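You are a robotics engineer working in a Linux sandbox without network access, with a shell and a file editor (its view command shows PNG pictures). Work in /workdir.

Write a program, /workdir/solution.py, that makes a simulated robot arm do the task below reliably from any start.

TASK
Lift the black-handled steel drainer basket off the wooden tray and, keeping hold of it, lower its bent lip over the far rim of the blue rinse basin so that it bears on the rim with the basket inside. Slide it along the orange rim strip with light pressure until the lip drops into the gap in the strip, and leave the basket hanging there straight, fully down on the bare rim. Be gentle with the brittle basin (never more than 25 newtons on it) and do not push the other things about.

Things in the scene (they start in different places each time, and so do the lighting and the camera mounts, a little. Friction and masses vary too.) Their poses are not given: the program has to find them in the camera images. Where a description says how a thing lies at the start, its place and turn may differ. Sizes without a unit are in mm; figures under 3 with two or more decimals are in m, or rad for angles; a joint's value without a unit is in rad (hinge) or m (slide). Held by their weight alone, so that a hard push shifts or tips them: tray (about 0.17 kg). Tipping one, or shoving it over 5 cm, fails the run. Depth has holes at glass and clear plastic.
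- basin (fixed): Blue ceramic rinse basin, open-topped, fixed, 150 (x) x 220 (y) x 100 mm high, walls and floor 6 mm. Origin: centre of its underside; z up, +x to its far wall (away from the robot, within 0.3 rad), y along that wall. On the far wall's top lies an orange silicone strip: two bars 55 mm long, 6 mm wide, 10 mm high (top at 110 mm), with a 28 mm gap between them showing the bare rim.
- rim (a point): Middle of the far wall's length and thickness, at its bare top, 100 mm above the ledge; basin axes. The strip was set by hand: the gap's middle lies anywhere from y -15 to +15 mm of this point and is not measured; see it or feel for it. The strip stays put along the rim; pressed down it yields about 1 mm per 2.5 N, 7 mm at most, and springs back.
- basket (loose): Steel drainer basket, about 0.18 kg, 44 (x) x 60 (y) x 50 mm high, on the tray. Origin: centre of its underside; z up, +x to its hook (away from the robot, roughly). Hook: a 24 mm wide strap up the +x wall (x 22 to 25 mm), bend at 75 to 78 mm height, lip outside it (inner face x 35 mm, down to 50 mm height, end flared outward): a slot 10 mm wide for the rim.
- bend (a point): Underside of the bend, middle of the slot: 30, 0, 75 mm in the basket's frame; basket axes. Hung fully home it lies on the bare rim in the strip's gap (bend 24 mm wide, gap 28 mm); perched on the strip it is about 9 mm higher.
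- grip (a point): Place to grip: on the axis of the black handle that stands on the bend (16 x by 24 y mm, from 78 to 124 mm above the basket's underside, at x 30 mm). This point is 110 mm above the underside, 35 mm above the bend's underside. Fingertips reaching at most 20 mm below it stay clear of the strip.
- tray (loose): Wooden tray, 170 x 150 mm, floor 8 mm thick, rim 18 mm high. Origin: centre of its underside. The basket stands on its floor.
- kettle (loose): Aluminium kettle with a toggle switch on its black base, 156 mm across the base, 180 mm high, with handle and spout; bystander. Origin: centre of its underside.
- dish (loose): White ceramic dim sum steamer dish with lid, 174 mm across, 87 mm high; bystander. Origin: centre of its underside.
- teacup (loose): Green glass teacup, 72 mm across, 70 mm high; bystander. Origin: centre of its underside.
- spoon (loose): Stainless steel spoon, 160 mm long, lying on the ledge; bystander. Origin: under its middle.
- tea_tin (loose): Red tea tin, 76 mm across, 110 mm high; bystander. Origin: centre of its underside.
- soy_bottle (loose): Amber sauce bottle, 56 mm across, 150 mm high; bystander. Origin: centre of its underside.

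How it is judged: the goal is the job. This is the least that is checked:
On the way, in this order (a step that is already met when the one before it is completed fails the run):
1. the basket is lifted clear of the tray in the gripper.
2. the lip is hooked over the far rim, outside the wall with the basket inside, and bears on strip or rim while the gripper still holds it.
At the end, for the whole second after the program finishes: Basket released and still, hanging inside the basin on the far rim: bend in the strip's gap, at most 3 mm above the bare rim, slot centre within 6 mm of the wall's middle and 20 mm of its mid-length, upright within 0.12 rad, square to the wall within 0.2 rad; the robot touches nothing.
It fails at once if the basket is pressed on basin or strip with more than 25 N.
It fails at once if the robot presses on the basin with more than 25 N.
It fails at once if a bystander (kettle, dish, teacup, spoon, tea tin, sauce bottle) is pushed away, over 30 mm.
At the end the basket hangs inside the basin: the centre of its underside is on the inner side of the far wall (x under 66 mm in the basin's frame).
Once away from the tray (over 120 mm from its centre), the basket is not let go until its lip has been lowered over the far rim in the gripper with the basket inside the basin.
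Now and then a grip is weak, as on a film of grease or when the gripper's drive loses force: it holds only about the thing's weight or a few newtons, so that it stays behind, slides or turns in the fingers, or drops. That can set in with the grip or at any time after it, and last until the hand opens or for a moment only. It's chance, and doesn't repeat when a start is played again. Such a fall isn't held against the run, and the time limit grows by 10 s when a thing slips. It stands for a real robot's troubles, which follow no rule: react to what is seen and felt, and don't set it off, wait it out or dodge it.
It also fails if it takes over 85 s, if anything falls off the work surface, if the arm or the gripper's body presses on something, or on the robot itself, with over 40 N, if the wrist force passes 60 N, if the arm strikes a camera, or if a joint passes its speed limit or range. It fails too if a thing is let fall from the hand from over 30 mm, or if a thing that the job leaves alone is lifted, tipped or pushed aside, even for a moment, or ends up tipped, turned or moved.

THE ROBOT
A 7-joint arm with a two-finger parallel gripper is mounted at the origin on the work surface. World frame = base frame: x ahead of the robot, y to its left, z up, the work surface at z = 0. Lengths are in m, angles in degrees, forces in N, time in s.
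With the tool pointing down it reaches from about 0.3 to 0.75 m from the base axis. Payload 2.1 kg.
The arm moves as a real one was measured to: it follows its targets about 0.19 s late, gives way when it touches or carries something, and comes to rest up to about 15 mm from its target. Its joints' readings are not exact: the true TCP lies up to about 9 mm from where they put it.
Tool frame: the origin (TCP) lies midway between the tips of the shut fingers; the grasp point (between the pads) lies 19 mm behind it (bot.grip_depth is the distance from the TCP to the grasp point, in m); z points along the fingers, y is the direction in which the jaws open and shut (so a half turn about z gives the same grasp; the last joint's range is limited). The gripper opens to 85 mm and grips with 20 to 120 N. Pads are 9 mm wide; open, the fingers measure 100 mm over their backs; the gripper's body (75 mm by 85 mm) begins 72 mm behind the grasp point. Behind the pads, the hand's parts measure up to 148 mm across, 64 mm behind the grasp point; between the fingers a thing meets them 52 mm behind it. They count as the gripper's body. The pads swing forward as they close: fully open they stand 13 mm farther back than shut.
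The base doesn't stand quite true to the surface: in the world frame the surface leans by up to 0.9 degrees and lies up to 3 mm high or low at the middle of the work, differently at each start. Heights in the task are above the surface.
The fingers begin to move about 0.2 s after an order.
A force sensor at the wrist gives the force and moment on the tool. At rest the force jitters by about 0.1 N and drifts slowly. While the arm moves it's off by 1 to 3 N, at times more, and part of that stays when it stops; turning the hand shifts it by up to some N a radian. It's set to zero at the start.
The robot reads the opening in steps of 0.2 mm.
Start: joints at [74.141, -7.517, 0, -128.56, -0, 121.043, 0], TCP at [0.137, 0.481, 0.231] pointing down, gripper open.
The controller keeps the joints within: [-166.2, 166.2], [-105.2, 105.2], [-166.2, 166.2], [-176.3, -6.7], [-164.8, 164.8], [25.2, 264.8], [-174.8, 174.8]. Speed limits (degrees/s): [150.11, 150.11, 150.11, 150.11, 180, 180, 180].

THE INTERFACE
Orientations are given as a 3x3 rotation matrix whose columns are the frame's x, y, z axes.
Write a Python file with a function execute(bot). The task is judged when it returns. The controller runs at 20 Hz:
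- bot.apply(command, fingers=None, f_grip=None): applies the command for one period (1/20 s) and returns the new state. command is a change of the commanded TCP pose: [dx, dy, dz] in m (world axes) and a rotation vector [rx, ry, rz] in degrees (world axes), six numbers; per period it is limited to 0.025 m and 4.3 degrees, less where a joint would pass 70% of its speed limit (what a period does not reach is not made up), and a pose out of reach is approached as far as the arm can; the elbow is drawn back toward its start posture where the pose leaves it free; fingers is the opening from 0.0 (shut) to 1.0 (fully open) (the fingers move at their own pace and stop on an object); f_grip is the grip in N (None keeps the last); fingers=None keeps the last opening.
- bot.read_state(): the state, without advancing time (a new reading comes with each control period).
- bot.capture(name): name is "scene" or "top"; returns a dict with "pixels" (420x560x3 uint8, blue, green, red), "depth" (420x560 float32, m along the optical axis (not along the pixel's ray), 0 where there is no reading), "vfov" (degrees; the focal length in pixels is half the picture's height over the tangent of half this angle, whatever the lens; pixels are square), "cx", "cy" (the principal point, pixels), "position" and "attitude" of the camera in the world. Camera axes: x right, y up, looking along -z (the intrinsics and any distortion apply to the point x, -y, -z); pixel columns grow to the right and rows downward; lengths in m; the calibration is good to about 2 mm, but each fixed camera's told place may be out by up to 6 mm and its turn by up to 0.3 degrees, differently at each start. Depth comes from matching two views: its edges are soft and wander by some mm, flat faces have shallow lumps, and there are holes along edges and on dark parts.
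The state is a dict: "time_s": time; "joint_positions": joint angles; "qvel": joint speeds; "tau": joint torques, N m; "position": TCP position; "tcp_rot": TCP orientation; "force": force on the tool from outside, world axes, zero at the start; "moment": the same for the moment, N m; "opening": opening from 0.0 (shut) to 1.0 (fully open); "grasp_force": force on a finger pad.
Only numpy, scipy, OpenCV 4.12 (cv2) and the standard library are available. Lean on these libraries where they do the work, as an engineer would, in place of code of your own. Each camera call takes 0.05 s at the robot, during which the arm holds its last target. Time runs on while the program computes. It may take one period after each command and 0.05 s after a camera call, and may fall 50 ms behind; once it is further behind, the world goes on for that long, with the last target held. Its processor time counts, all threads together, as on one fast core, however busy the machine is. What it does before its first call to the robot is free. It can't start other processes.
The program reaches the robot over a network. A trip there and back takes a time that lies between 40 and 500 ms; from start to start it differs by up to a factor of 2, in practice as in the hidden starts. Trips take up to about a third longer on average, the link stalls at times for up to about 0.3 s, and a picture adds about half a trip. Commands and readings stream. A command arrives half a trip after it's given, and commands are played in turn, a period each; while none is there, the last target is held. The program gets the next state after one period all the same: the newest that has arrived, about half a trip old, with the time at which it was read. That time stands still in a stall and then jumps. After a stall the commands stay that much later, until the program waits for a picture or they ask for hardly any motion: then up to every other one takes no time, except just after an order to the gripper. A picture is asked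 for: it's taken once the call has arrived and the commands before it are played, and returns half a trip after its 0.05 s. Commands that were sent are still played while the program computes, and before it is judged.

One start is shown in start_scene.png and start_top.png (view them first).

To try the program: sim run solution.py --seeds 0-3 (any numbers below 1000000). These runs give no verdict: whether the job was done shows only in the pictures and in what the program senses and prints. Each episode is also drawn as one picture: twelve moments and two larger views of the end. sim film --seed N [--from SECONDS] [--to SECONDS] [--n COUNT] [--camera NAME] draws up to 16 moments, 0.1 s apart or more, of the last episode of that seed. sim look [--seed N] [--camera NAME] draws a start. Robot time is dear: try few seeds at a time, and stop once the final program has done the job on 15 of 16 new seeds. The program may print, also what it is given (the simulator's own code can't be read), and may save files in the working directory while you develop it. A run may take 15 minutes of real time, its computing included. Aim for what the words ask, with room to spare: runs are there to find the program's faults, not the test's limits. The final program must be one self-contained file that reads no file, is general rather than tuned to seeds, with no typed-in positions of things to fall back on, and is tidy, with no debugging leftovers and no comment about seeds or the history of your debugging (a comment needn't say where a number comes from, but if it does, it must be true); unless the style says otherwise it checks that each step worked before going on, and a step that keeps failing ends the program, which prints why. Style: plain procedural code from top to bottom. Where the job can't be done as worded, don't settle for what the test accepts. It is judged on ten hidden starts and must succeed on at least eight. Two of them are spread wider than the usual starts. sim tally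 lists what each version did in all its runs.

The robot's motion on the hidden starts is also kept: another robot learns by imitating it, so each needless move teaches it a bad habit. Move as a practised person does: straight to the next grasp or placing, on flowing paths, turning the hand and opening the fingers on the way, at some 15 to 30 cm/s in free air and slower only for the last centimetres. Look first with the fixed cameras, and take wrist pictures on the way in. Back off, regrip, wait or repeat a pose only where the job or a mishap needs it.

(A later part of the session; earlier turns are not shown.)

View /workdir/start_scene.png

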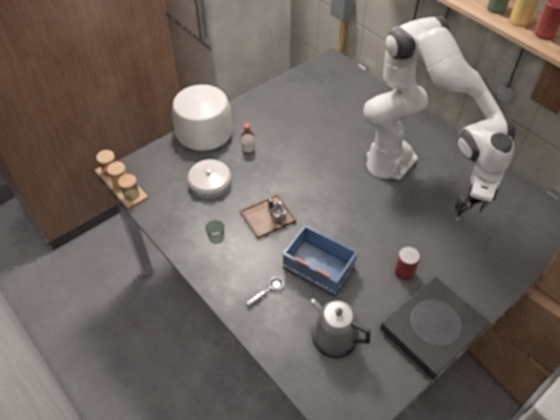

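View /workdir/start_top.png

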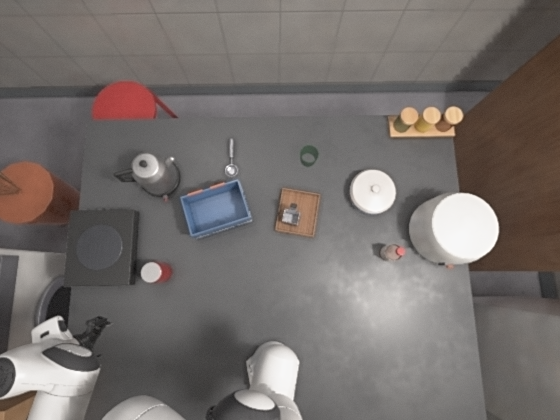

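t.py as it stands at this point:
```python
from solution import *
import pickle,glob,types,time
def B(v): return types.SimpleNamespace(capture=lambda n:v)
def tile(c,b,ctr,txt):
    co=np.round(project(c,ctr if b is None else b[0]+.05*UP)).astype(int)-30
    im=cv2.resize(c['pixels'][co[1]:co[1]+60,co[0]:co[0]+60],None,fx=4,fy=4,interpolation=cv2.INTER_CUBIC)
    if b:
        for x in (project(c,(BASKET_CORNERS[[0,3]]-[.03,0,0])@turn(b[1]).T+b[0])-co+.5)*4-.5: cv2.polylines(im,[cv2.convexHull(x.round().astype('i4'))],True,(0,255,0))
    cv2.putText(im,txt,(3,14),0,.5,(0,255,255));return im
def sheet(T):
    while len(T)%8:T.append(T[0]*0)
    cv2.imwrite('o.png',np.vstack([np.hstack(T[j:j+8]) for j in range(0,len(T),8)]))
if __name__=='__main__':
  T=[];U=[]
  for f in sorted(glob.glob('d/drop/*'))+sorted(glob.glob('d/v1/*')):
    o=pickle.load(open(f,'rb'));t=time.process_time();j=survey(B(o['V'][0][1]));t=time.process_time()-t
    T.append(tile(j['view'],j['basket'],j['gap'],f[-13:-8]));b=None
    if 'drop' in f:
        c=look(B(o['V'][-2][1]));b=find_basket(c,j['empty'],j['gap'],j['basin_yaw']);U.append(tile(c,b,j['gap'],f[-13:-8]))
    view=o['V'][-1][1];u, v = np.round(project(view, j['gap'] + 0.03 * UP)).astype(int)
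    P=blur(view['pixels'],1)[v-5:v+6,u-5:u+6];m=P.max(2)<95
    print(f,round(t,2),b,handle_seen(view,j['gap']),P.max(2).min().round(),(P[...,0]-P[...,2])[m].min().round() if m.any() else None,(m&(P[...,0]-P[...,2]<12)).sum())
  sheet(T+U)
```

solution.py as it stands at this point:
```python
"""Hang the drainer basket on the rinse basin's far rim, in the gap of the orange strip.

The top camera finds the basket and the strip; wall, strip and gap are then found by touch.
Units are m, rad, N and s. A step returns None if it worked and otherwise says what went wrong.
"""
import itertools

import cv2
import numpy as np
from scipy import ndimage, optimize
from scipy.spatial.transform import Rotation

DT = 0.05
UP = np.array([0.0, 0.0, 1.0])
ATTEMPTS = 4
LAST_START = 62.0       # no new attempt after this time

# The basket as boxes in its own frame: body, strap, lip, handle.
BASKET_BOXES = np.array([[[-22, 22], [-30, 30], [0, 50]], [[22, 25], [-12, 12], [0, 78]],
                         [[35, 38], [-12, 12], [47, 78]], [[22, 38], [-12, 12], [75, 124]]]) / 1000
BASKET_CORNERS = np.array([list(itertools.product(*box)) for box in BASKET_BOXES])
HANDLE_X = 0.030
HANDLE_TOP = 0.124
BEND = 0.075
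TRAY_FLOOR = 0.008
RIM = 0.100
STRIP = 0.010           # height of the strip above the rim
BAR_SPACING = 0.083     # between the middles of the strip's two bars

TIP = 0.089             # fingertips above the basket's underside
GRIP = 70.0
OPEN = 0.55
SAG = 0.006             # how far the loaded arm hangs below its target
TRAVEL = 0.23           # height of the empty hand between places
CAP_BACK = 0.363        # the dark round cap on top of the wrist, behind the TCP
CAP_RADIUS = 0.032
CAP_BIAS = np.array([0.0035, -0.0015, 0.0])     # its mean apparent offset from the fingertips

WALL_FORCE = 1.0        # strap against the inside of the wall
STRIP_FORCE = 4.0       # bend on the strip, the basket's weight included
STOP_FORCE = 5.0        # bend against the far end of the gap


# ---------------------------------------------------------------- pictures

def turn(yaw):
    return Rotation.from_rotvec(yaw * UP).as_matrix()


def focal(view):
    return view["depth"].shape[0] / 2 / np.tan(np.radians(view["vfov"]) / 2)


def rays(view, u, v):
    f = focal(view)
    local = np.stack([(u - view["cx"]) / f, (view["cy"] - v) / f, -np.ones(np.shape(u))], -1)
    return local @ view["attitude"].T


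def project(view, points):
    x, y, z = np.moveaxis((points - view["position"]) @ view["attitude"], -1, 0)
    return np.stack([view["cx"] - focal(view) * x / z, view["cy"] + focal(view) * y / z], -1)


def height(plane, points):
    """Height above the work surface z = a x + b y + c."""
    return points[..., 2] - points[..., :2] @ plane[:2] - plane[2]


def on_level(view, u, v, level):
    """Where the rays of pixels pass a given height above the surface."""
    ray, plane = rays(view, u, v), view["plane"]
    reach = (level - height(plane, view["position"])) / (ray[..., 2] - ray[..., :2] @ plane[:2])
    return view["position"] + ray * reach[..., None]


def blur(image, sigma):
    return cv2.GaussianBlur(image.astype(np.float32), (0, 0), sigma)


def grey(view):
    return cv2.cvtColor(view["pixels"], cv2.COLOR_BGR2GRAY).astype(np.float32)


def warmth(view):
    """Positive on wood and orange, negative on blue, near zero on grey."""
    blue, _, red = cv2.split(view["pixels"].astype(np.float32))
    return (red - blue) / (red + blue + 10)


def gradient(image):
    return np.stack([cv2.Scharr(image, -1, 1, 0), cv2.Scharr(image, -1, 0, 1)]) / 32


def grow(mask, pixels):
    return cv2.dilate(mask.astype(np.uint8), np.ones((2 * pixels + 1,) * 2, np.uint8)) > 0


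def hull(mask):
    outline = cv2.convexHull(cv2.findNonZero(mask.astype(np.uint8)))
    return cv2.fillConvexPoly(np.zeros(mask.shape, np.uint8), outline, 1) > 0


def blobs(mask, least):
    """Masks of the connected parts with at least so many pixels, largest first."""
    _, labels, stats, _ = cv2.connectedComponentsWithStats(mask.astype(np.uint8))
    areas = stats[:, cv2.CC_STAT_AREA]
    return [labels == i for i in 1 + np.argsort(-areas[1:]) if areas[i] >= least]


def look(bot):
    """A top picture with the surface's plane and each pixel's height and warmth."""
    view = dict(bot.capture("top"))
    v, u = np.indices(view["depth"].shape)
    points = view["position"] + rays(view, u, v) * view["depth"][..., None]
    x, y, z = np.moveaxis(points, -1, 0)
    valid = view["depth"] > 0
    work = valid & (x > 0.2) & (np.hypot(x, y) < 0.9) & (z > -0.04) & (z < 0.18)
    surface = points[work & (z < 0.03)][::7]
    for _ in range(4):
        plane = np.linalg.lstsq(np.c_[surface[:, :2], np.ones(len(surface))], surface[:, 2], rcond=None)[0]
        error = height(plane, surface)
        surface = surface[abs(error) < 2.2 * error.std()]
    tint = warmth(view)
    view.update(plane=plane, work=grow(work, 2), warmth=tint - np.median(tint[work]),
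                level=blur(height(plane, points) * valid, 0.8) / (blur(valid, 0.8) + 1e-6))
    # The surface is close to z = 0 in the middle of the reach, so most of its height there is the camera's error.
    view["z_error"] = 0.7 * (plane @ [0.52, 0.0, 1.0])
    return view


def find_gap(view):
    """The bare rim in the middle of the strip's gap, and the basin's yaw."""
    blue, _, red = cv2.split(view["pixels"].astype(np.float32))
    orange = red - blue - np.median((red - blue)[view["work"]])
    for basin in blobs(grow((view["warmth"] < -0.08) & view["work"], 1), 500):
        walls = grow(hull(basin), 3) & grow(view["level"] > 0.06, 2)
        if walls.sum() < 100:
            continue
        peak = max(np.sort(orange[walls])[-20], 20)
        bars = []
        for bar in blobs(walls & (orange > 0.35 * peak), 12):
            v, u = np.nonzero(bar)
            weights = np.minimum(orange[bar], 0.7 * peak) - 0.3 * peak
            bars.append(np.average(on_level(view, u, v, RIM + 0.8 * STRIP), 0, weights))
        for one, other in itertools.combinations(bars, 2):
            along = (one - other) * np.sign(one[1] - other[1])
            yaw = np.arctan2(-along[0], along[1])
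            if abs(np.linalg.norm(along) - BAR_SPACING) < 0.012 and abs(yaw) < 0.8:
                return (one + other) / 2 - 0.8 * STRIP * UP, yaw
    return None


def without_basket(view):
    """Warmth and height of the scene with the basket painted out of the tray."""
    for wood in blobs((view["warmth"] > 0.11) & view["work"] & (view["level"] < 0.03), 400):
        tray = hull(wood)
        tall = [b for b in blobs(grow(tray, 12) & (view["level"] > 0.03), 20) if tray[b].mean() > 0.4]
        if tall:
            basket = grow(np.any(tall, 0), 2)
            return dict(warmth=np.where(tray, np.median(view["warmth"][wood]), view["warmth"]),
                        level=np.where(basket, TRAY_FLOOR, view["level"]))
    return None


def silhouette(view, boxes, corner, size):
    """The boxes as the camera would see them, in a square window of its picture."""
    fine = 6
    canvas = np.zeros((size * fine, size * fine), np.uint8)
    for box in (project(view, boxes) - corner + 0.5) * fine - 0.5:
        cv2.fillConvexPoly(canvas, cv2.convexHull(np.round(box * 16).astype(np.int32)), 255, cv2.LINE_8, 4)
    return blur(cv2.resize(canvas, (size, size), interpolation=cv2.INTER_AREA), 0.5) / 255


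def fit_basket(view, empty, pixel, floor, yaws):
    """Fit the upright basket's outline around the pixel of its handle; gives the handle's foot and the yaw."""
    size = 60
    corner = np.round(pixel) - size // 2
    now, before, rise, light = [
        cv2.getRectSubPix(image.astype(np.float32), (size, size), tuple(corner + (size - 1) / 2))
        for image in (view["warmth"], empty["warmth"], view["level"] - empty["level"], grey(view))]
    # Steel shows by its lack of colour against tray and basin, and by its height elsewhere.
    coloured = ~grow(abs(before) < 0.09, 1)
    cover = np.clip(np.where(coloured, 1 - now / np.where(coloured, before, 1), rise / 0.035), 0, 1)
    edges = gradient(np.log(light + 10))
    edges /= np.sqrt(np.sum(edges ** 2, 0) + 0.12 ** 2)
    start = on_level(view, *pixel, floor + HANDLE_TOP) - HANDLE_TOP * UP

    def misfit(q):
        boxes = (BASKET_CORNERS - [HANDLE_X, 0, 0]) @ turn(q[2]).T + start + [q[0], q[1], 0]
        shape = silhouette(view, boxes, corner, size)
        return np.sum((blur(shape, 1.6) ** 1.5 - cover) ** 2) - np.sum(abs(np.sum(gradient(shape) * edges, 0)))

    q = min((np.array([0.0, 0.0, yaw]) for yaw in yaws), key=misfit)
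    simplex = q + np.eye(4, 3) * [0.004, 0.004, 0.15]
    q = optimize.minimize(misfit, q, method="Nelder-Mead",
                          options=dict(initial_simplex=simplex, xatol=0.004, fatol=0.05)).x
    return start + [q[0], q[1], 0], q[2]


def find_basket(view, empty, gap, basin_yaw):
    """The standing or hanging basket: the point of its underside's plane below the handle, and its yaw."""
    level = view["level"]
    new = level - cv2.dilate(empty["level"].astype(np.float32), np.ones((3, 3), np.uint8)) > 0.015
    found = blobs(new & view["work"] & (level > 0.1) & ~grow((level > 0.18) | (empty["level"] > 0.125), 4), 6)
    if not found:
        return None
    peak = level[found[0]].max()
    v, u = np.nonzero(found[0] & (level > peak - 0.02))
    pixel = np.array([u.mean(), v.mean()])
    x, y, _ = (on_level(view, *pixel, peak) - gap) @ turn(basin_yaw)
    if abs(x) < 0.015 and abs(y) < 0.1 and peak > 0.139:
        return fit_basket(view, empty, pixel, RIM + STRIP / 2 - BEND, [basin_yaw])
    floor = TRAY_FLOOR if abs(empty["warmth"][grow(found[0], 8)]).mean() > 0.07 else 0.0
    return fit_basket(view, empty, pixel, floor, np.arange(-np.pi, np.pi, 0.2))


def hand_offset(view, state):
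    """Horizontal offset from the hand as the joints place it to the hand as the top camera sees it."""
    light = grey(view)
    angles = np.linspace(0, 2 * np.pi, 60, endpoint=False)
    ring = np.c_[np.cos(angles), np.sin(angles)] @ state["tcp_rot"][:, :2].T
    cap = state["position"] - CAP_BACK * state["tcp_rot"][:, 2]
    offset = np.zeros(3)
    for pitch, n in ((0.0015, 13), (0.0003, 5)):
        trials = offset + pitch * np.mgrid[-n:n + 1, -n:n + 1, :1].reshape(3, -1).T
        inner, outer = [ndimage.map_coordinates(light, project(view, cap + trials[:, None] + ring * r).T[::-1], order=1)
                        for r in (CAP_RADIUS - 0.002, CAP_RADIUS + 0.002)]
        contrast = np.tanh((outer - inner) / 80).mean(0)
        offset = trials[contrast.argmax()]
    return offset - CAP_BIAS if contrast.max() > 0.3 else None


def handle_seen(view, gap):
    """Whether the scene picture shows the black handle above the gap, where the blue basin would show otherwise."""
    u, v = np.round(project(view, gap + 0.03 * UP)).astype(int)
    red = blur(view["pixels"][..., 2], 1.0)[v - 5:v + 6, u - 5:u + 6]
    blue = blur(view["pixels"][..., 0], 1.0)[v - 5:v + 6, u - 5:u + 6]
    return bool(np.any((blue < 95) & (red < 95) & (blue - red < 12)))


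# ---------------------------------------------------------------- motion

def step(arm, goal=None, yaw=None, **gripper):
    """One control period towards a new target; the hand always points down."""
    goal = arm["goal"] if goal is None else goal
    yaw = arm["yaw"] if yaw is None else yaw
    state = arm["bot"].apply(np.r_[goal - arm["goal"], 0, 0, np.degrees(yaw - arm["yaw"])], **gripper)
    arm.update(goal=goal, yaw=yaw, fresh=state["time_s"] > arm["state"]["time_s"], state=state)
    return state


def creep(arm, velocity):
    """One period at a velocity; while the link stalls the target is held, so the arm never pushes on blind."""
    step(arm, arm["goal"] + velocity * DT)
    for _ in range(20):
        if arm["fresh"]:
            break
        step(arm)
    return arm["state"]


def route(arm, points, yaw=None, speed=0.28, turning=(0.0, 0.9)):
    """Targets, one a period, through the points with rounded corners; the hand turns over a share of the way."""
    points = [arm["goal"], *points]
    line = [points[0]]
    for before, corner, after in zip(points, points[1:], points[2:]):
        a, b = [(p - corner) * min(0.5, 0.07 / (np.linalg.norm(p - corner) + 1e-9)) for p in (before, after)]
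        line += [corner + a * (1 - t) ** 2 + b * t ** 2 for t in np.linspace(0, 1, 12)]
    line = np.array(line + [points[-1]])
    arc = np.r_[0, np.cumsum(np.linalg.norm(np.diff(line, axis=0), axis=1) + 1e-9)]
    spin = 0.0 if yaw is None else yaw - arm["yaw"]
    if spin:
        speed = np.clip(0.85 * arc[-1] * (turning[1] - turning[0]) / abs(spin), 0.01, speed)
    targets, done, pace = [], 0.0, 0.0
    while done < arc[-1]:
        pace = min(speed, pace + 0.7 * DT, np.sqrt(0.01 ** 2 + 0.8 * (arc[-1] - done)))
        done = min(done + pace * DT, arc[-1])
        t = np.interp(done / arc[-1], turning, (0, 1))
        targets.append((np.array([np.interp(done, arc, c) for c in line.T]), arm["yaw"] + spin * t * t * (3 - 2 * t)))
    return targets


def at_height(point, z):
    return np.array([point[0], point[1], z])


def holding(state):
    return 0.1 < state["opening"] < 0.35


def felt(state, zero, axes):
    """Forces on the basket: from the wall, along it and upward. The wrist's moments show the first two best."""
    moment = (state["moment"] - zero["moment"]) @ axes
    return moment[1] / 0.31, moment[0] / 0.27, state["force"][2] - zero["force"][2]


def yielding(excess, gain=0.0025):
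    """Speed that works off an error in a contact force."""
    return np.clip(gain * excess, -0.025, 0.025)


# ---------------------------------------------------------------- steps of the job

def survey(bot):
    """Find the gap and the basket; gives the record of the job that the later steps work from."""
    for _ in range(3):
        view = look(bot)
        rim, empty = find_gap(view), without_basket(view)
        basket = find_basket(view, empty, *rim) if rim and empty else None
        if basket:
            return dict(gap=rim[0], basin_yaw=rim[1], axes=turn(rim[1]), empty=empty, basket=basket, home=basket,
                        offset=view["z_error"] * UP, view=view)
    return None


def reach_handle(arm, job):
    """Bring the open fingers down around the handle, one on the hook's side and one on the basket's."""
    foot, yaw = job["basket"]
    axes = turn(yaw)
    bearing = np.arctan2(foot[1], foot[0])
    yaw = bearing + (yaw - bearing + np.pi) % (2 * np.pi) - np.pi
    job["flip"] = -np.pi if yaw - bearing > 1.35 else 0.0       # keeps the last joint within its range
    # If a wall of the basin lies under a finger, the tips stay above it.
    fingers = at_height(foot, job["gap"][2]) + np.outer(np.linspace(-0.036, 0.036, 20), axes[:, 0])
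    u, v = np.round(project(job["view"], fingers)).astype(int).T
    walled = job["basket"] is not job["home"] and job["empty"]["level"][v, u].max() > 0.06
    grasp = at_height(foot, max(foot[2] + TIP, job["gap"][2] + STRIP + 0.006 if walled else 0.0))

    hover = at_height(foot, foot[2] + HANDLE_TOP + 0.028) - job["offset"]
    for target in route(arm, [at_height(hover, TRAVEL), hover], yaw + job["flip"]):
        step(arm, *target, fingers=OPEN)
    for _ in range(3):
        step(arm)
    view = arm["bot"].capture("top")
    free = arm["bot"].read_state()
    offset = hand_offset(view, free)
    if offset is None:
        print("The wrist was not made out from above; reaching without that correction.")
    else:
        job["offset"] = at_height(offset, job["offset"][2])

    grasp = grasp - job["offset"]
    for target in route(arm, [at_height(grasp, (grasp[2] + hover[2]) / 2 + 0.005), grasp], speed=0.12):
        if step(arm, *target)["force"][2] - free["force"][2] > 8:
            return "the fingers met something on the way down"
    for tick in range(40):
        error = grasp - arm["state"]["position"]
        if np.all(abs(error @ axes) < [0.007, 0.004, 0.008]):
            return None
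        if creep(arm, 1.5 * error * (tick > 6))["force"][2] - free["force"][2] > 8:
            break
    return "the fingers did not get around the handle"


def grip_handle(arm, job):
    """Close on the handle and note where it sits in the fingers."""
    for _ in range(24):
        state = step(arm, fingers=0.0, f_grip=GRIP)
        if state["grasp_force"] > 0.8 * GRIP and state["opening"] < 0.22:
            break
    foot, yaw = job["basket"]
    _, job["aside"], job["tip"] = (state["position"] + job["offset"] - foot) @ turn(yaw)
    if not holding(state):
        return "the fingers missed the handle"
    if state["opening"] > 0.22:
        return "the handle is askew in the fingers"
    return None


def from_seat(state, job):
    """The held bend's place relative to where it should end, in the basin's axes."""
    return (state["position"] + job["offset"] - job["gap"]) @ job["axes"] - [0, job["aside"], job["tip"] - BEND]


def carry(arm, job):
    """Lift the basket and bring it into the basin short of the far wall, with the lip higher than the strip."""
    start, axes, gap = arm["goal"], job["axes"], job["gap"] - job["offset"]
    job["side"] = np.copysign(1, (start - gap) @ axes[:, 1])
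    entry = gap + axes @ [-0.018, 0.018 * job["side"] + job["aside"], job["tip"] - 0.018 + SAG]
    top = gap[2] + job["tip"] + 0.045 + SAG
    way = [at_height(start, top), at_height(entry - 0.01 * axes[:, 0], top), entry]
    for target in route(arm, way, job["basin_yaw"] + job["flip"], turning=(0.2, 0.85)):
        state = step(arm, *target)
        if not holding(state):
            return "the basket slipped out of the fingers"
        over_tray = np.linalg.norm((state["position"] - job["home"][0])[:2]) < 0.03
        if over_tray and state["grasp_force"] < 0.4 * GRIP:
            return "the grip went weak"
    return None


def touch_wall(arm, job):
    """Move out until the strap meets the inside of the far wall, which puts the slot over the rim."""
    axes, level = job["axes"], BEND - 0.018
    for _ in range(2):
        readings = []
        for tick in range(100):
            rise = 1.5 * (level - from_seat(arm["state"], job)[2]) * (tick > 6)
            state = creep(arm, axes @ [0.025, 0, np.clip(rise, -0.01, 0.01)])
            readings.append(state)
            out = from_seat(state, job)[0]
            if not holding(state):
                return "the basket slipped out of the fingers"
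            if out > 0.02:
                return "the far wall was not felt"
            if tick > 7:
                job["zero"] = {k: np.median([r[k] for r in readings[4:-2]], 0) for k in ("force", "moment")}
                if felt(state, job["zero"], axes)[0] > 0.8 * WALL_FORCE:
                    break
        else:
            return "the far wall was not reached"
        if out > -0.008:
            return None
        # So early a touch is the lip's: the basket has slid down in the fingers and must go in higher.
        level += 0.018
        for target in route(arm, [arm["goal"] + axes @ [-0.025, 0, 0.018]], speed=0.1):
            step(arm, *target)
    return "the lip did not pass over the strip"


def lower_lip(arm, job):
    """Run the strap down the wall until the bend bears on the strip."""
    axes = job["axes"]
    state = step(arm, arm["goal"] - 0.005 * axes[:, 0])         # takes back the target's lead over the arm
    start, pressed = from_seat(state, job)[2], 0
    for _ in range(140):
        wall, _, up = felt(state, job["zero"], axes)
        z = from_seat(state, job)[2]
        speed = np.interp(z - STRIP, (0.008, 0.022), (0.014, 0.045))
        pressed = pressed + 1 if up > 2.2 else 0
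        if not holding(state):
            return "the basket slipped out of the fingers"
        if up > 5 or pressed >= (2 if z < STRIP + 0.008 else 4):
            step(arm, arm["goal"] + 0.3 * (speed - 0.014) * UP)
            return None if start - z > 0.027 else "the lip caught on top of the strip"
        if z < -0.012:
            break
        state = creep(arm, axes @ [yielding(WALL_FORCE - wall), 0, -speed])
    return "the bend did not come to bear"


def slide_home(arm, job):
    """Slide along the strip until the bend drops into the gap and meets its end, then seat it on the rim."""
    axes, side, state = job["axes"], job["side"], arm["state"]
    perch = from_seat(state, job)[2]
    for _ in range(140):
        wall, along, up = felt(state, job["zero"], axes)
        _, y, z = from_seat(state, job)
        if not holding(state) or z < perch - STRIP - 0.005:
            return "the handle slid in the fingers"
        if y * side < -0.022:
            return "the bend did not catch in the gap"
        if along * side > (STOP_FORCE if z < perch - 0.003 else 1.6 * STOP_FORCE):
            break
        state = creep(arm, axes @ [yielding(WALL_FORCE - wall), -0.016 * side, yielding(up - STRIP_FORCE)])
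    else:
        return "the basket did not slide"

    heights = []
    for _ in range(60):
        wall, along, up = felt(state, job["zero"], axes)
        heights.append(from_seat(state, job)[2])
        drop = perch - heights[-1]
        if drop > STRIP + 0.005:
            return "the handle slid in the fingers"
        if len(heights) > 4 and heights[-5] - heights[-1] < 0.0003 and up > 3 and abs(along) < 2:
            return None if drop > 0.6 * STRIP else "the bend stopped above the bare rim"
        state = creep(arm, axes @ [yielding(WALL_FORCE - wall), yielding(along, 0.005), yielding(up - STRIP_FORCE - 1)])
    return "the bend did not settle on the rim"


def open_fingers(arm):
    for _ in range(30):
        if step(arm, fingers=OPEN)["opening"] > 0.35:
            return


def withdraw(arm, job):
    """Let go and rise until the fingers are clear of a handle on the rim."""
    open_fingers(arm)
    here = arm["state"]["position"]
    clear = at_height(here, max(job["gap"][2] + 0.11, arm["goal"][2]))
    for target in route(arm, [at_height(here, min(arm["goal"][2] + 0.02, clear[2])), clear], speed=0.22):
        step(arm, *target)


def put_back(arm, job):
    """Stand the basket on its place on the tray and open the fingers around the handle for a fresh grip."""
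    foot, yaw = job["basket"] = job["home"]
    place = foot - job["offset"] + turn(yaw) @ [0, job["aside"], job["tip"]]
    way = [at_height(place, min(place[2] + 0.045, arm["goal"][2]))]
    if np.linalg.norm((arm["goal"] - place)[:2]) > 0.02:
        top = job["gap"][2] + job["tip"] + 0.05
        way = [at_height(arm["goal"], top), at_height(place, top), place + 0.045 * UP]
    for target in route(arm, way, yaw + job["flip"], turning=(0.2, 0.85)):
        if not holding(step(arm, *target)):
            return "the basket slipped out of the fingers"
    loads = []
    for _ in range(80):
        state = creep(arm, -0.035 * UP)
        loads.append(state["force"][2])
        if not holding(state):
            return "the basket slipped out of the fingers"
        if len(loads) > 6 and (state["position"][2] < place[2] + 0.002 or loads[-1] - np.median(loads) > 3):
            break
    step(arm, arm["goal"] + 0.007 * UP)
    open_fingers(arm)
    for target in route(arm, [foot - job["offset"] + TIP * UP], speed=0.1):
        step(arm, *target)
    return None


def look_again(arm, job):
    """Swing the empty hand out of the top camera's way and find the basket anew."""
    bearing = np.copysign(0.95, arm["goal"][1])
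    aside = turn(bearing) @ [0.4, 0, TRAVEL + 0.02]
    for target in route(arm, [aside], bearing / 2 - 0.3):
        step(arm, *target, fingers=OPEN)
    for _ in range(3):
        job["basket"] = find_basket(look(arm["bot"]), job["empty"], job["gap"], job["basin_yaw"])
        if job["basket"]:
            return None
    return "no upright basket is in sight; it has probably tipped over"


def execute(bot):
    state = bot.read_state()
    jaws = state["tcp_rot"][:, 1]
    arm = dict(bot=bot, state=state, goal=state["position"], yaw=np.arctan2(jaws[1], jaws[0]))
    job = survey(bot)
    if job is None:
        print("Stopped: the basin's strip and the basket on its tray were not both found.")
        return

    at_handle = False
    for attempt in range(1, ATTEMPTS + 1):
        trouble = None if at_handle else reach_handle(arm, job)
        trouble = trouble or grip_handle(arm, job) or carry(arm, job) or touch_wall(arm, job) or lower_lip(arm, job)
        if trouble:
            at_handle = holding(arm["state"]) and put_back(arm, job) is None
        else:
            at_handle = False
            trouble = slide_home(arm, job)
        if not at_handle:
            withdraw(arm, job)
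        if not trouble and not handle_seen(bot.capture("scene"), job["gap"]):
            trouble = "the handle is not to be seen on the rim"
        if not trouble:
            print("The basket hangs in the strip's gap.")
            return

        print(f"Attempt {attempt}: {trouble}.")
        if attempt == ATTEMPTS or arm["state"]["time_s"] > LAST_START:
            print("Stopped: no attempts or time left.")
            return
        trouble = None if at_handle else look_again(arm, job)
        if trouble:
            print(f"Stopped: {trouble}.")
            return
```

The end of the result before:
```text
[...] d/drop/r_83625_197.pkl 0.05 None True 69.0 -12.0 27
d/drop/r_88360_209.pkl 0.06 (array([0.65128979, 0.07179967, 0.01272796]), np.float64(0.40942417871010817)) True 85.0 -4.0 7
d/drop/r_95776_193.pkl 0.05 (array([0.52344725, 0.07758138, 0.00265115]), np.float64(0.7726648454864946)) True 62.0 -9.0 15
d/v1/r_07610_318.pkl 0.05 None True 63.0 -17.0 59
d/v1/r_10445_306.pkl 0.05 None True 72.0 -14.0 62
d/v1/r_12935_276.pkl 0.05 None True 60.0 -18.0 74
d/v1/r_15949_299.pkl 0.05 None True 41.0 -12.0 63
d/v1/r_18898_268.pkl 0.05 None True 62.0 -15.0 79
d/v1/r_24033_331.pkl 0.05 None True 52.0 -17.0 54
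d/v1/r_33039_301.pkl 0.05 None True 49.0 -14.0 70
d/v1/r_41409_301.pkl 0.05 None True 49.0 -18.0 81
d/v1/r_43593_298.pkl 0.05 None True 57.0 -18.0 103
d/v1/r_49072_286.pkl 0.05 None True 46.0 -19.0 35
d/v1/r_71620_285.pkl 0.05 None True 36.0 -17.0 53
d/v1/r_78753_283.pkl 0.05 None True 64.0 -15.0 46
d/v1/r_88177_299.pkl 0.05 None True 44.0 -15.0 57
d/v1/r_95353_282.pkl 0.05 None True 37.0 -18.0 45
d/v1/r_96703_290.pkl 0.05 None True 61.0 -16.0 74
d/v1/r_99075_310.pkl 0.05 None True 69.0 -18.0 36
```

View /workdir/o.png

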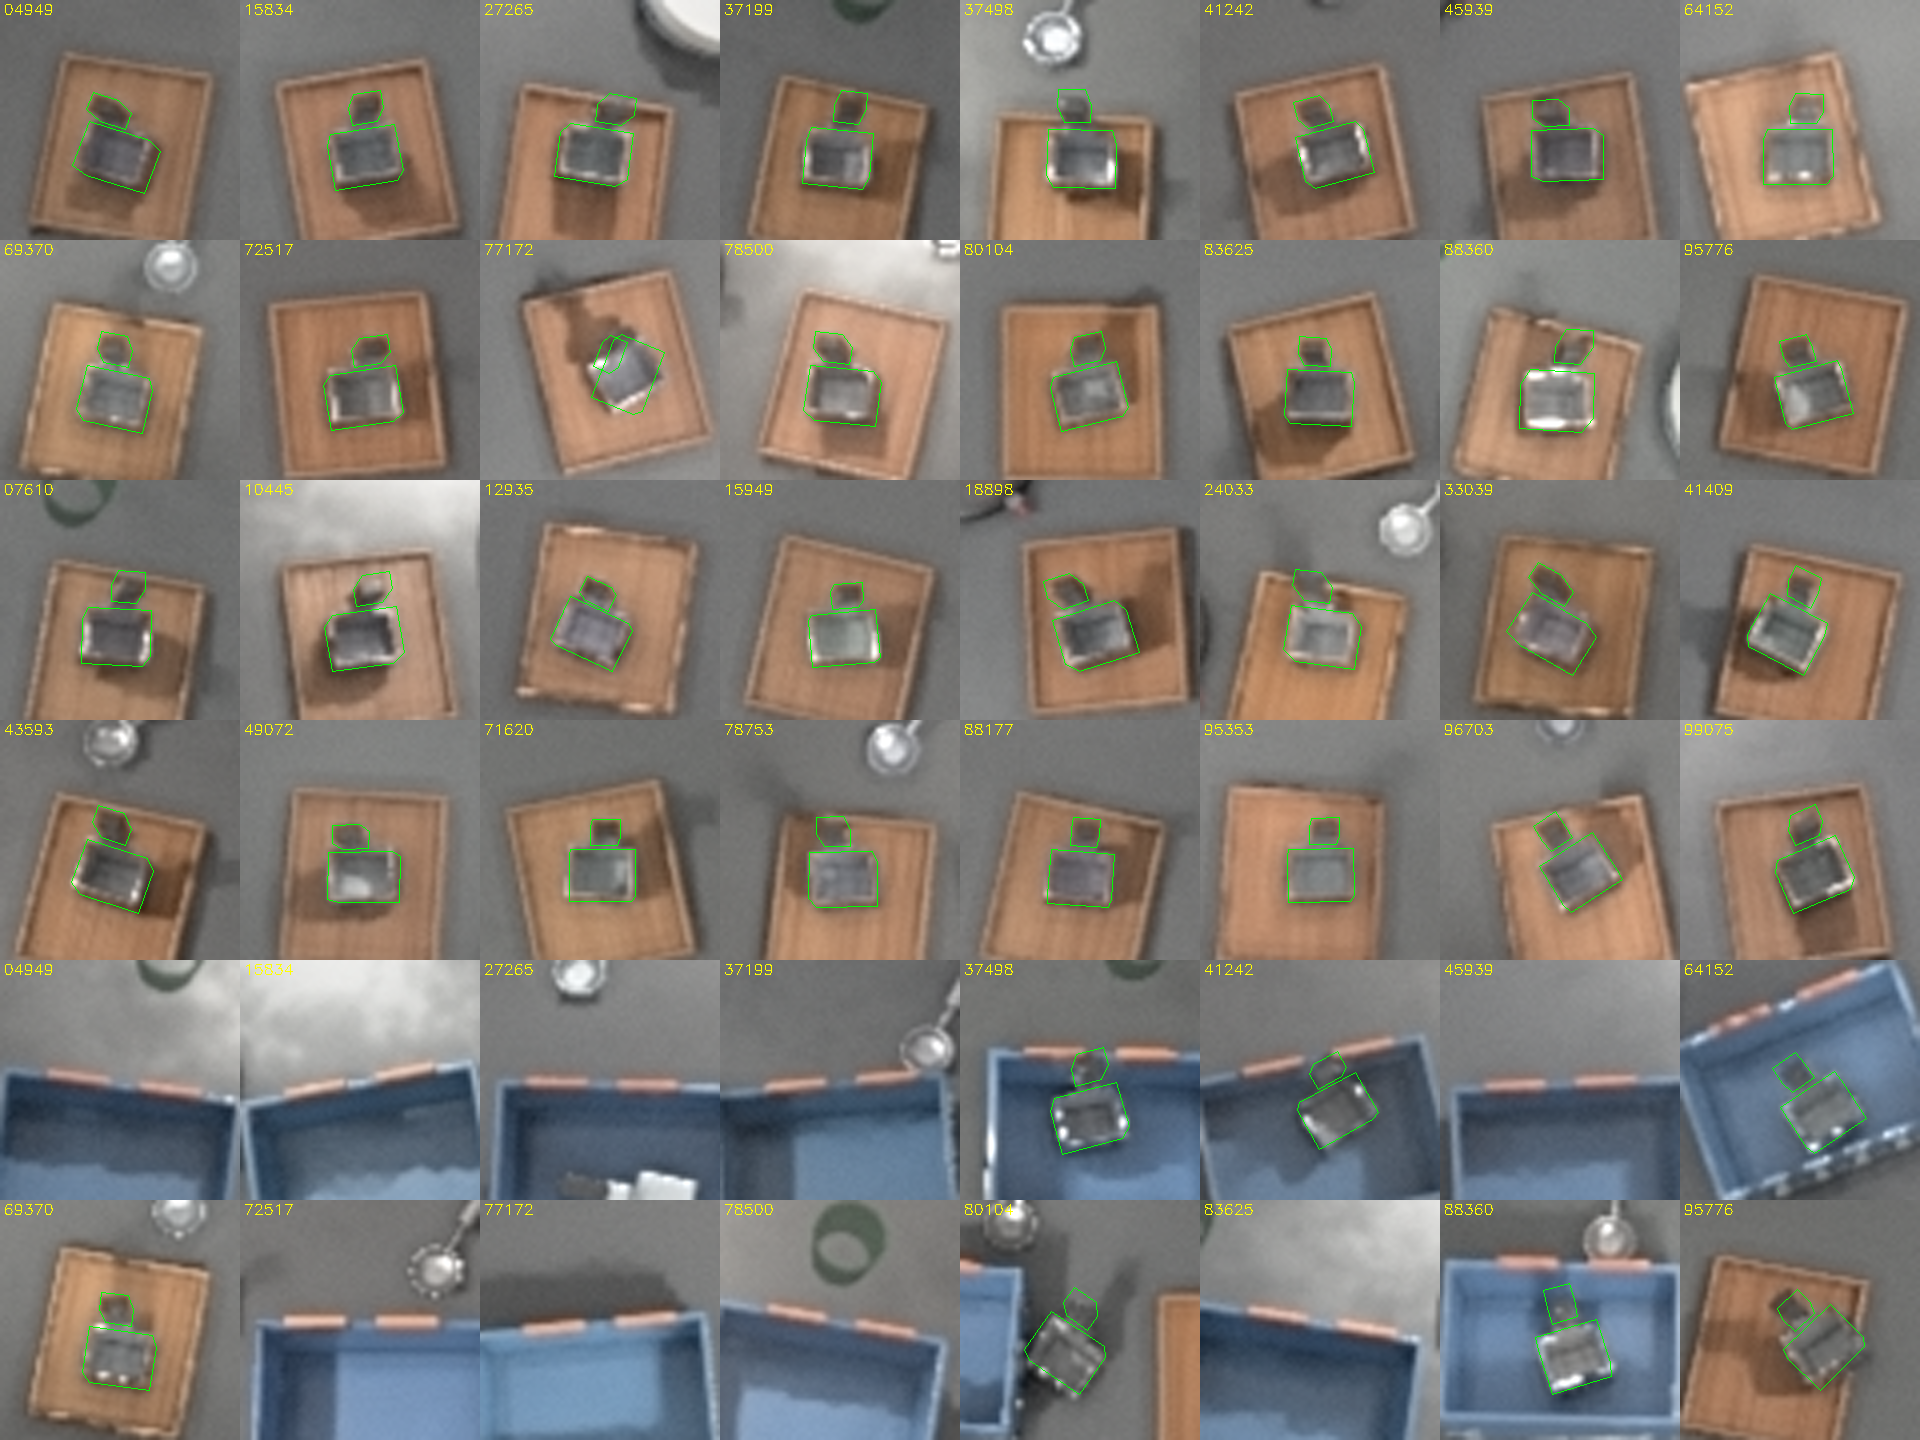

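```bash
cd /workdir; python3 - <<'E'
s=open('solution.py').read()
def rep(a,b):
    global s
    assert s.count(a)==1,a
    s=s.replace(a,b)
def cut(a,b,n):
    global s
    i=s.index(a);j=s.index(b,i);s=s[:i]+n+s[j:]
cut("    def misfit(q):","def find_basket",'''    def outline(q):
        boxes = (BASKET_CORNERS - [HANDLE_X, 0, 0]) @ turn(q[2]).T + start + [q[0], q[1], 0]
        return silhouette(view, boxes, corner, size)

    def misfit(q):
        shape = outline(q)
        return np.sum((blur(shape, 1.6) ** 1.5 - cover) ** 2) - np.sum(abs(np.sum(gradient(shape) * edges, 0)))

    guesses = []
    for yaw in yaws:
        template = blur(outline([0, 0, yaw]), 1.6)[4:-4, 4:-4] ** 1.5
        shift = np.array(cv2.minMaxLoc(cv2.matchTemplate(cover, template, cv2.TM_SQDIFF))[2]) - 4
        guesses.append(np.r_[(on_level(view, *(pixel + shift), floor + HANDLE_TOP) - start)[:2], yaw])
    fits = [optimize.minimize(misfit, q, method="Nelder-Mead", options=dict(
        initial_simplex=q + np.eye(4, 3) * [0.003, 0.003, 0.12], xatol=0.005, fatol=0.05))
        for q in sorted(guesses, key=misfit)[:3]]
    x, y, yaw = min(fits, key=lambda fit: fit.fun).x
    return start + [x, y, 0], yaw


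''')
cut("def handle_seen","# ---------------------------------------------------------------- motion","")
cut("def open_fingers","def put_back",'''def open_fingers(arm):
    for _ in range(40):
        if step(arm, fingers=OPEN)["opening"] > 0.35:
            return None
    return "the fingers did not open"


def withdraw(arm, job):
    """Let go and rise until the fingers are clear of a handle on the rim."""
    trouble = open_fingers(arm)
    if trouble:
        return trouble
    free = arm["state"]
    clear = at_height(free["position"], max(job["gap"][2] + 0.11, arm["goal"][2]))
    for target in route(arm, [at_height(clear, min(arm["goal"][2] + 0.02, clear[2])), clear], speed=0.22):
        if np.hypot(*felt(step(arm, *target), free, job["axes"])[:2]) > 2:
            trouble = "a finger caught on the basket on the way up"
    return trouble


''')
cut("        if not at_handle:\n            withdraw","        if not trouble:\n            print",'''        if not at_handle:
            snag = withdraw(arm, job)
            trouble = trouble or snag
''')
open('solution.py','w').write(s)
s=open('t.py').read()
cut("    view=o['V'][-1][1]","  sheet(T+U)","    print(round(t,2),end=' ')\n")
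open('t.py','w').write(s)
s=open('wrap.py').read()
rep("def execute(bot):",'''def _w(n):
    f=globals()[n]
    def g(arm,job):
        _D['ph']=n; r=f(arm,job); _D.update(g=job['gap']-job['offset'],B=job['axes'])
        if n=='reach_handle': x=job['offset']
        elif n=='grip_handle': x=np.array([0,job['aside'],job['tip']])
        else: x=from_seat(arm['state'],job) if 'tip' in job else np.zeros(3)
        print('%s@%.1f'%(n[:5],arm['state']['time_s']),'(%.0f,%.0f,%.1f)'%tuple(x*1e3) if n not in('carry','withdraw','put_back','look_again') else '',r or '',end='')
        return r
    globals()[n]=g
for _n in 'reach_handle grip_handle carry touch_wall lower_lip slide_home withdraw put_back look_again'.split(): _w(_n)
def execute(bot):''')
open('wrap.py','w').write(s)
E
python3 t.py; cat > run.sh <<'E'
cat solution.py ${2:-wrap.py} > dev.py; sim run dev.py --seeds $1 | grep -v -E "drawn|printed" | sed 's/peaks.*limit)://'
E
sh run.sh 100-115
```

View /workdir/o.png

```text
0.1 0.09 0.08 0.08 0.08 0.08 0.08 0.08 0.08 0.08 0.08 0.1 0.08 0.08 0.08 0.08 0.08 0.07 0.08 0.09 0.09 0.08 0.09 0.08 0.08 0.08 0.08 0.08 0.07 0.08 0.07 0.08 seed 100: ran (18.87 s, 0.09 s of it while the program computed)
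   {'wrist_N': 4.18, 'joint_speed': 0.31}
    reach@4.3 (-3,0,-3.3) grip_@4.8 (0,2,84.9) carry@5.1  the grip went weakput_b@7.0  Attempt 1: the grip went weak.
    grip_@7.5 (0,1,82.7) carry@9.8  touch@11.1 (1,20,57.0) lower@12.9 (1,21,7.3) slide@16.2 (-1,-11,-2.9) withd@17.5  The basket hangs in the strip's gap.
    EV 19588_339 firm@4.8(grip_handle) weak@5.1(carry) open@6.5(put_back) firm@7.5(grip_handle) weak@7.9(carry) firm@15.7(slide_home) open@16.3(withdraw)
seed 101: ran (29.68 s, 0.32 s of it while the program computed)
   {'wrist_N': 1.86, 'joint_speed': 0.52}
    reach@4.9 (-3,2,-3.3) grip_@6.1 (0,3,85.5) the fingers missed the handlewithd@7.6  Attempt 1: the fingers missed the handle.
    look_@8.8  reach@12.1 (-2,4,-3.3) grip_@13.3 (0,3,86.6) the fingers missed the handlewithd@14.6  Attempt 2: the fingers missed the handle.
    look_@16.0  reach@18.9 (-2,4,-3.3) grip_@20.1 (0,2,86.7) the fingers missed the handlewithd@21.4  Attempt 3: the fingers missed the handle.
    look_@22.8  reach@25.7 (-2,4,-3.3) grip_@26.9 (0,2,86.7) the fingers missed the handlewithd@28.2  Attempt 4: the fingers missed the handle.
    Stopped: no attempts or time left.
    EV 04275_528 empty@5.6(grip_handle) open@6.2(withdraw) empty@12.7(grip_handle) open@13.4(withdraw) empty@19.5(grip_handle) open@20.2(withdraw) empty@26.3(grip_handle) open@27.0(withdraw)
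seed 102: ran (19.81 s, 0.09 s of it while the program computed)
   {'wrist_N': 8.83, 'joint_speed': 0.27}
    reach@3.9 (2,8,2.8) grip_@4.5 (0,-2,86.7) carry@4.7  the grip went weakput_b@7.0  Attempt 1: the grip went weak.
    grip_@7.7 (0,3,82.9) carry@9.8  touch@11.3 (-1,19,57.3) lower@13.2 (-2,18,7.8) slide@16.7 (-3,-3,0.7) withd@18.2  The basket hangs in the strip's gap.
    EV 21666_357 firm@4.5(grip_handle) weak@4.7(carry) open@6.2(put_back) firm@7.7(grip_handle) open@16.8(withdraw)
seed 103: ran (18.02 s, 0.09 s of it while the program computed)
   {'wrist_N': 7.92, 'joint_speed': 0.32}
    reach@5.2 (-1,10,-0.7) grip_@5.8 (0,2,85.1) carry@8.1  touch@9.6 (1,-18,57.0) lower@11.4 (2,-18,6.1) slide@15.1 (-0,1,-1.3) withd@16.5  The basket hangs in the strip's gap.
    EV 86584_317 firm@5.8(grip_handle) open@15.1(withdraw)
seed 104: ran (15.74 s, 0.09 s of it while the program computed)
   {'wrist_N': 6.11, 'joint_speed': 0.28}
    reach@3.9 (-10,9,-3.6) grip_@4.5 (0,-1,85.5) carry@6.7  touch@8.0 (-2,18,57.8) lower@9.7 (-2,20,8.6) slide@13.0 (-3,-2,0.4) withd@14.3  The basket hangs in the strip's gap.
    EV 89522_277 firm@4.5(grip_handle) open@13.0(withdraw)
seed 105: ran (16.26 s, 0.08 s of it while the program computed)
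   {'wrist_N': 6.81, 'joint_speed': 0.31}
    reach@4.1 (5,13,3.7) grip_@4.6 (0,1,85.6) carry@6.6  touch@7.8 (2,21,56.4) lower@9.5 (3,21,9.9) slide@13.5 (2,-5,1.7) withd@14.8  The basket hangs in the strip's gap.
    EV 93762_288 firm@4.6(grip_handle) weak@11.0(slide_home) firm@11.1(slide_home) open@13.5(withdraw)
seed 106: ran (16.21 s, 0.1 s of it while the program computed)
   {'wrist_N': 5.67, 'joint_speed': 0.31}
    reach@5.1 (-2,1,-2.5) grip_@5.7 (0,2,84.1) carry@7.8  touch@9.1 (2,-15,56.4) lower@10.8 (2,-16,8.1) slide@13.6 (3,3,-0.8) withd@14.8  The basket hangs in the strip's gap.
    EV 19139_284 firm@5.7(grip_handle) open@13.7(withdraw)
seed 107: ran (16.48 s, 0.09 s of it while the program computed)
   {'wrist_N': 8.32, 'joint_speed': 0.3}
    reach@4.1 (-6,1,-1.7) grip_@4.8 (0,-1,85.5) carry@6.9  touch@8.1 (-3,21,58.5) lower@9.9 (-3,22,6.2) slide@13.5 (-5,-2,-1.3) withd@14.9  The basket hangs in the strip's gap.
    EV 71537_291 firm@4.8(grip_handle) open@13.6(withdraw)
seed 108: ran (16.12 s, 0.07 s of it while the program computed)
   {'wrist_N': 4.65, 'joint_speed': 0.31}
    reach@4.2 (-1,3,5.4) grip_@4.8 (0,-1,86.2) carry@6.8  touch@8.0 (0,23,57.1) lower@9.8 (1,21,8.5) slide@13.3 (0,-6,0.1) withd@14.6  The basket hangs in the strip's gap.
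    EV 42594_283 firm@4.8(grip_handle) open@13.3(withdraw)
seed 109: ran (16.54 s, 0.07 s of it while the program computed)
   {'wrist_N': 6.82, 'joint_speed': 0.35}
    reach@4.5 (-2,-1,4.2) grip_@5.1 (0,1,85.5) carry@6.9  touch@8.4 (3,-16,57.1) lower@10.1 (4,-17,8.9) slide@13.8 (4,5,1.0) withd@15.1  The basket hangs in the strip's gap.
    EV 53018_292 firm@5.1(grip_handle) open@13.8(withdraw)
seed 110: ran (17.62 s, 0.08 s of it while the program computed)
   {'wrist_N': 6.54, 'joint_speed': 0.31}
    reach@5.1 (-8,3,2.7) grip_@5.7 (0,1,84.6) carry@8.0  touch@9.6 (7,-18,56.7) lower@11.3 (6,-17,8.6) slide@14.8 (6,8,1.9) withd@16.1  The basket hangs in the strip's gap.
    EV 25062_310 firm@5.7(grip_handle) open@14.9(withdraw)
seed 111: ran (16.24 s, 0.07 s of it while the program computed)
   {'wrist_N': 6.99, 'joint_speed': 0.26}
    reach@4.5 (-1,0,3.5) grip_@5.1 (0,2,84.4) carry@7.1  touch@8.3 (-2,22,57.9) lower@10.0 (-1,22,8.1) slide@13.6 (-1,-3,-0.3) withd@14.8  The basket hangs in the strip's gap.
    EV 55519_289 firm@5.1(grip_handle) open@13.6(withdraw)
seed 112: ran (16.09 s, 0.1 s of it while the program computed)
   {'wrist_N': 6.18, 'joint_speed': 0.31}
    reach@4.1 (-0,16,2.1) grip_@4.7 (0,1,85.3) carry@6.8  touch@8.1 (2,19,57.1) lower@9.8 (3,20,8.4) slide@13.3 (2,-0,0.4) withd@14.6  The basket hangs in the strip's gap.
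    EV 68789_283 firm@4.7(grip_handle) open@13.4(withdraw)
seed 113: ran (16.54 s, 0.1 s of it while the program computed)
   {'wrist_N': 6.68, 'joint_speed': 0.31}
    reach@4.1 (2,9,1.1) grip_@4.7 (0,-2,86.1) carry@7.0  touch@8.3 (-2,19,57.1) lower@9.9 (-2,17,8.9) slide@13.4 (-4,-8,0.3) withd@14.9  The basket hangs in the strip's gap.
    EV 95250_285 firm@4.7(grip_handle) open@13.4(withdraw)
seed 114: ran (16.14 s, 0.08 s of it while the program computed)
   {'wrist_N': 5.63, 'joint_speed': 0.31}
    reach@4.9 (-5,-1,-0.5) grip_@5.4 (0,3,83.6) carry@7.7  touch@9.1 (4,-15,56.6) lower@10.7 (5,-16,9.7) slide@13.5 (5,2,0.9) withd@14.7  The basket hangs in the strip's gap.
    EV 38999_288 firm@5.4(grip_handle) open@13.6(withdraw)
seed 115: ran (16.67 s, 0.09 s of it while the program computed)
   {'wrist_N': 5.87, 'joint_speed': 0.3}
    reach@5.0 (-4,3,0.2) grip_@5.5 (0,1,84.7) carry@7.5  touch@9.0 (4,-15,56.9) lower@10.6 (4,-15,9.3) slide@13.8 (4,2,0.8) withd@15.1  The basket hangs in the strip's gap.
    EV 39571_293 firm@5.5(grip_handle) open@13.9(withdraw)
16 run
```

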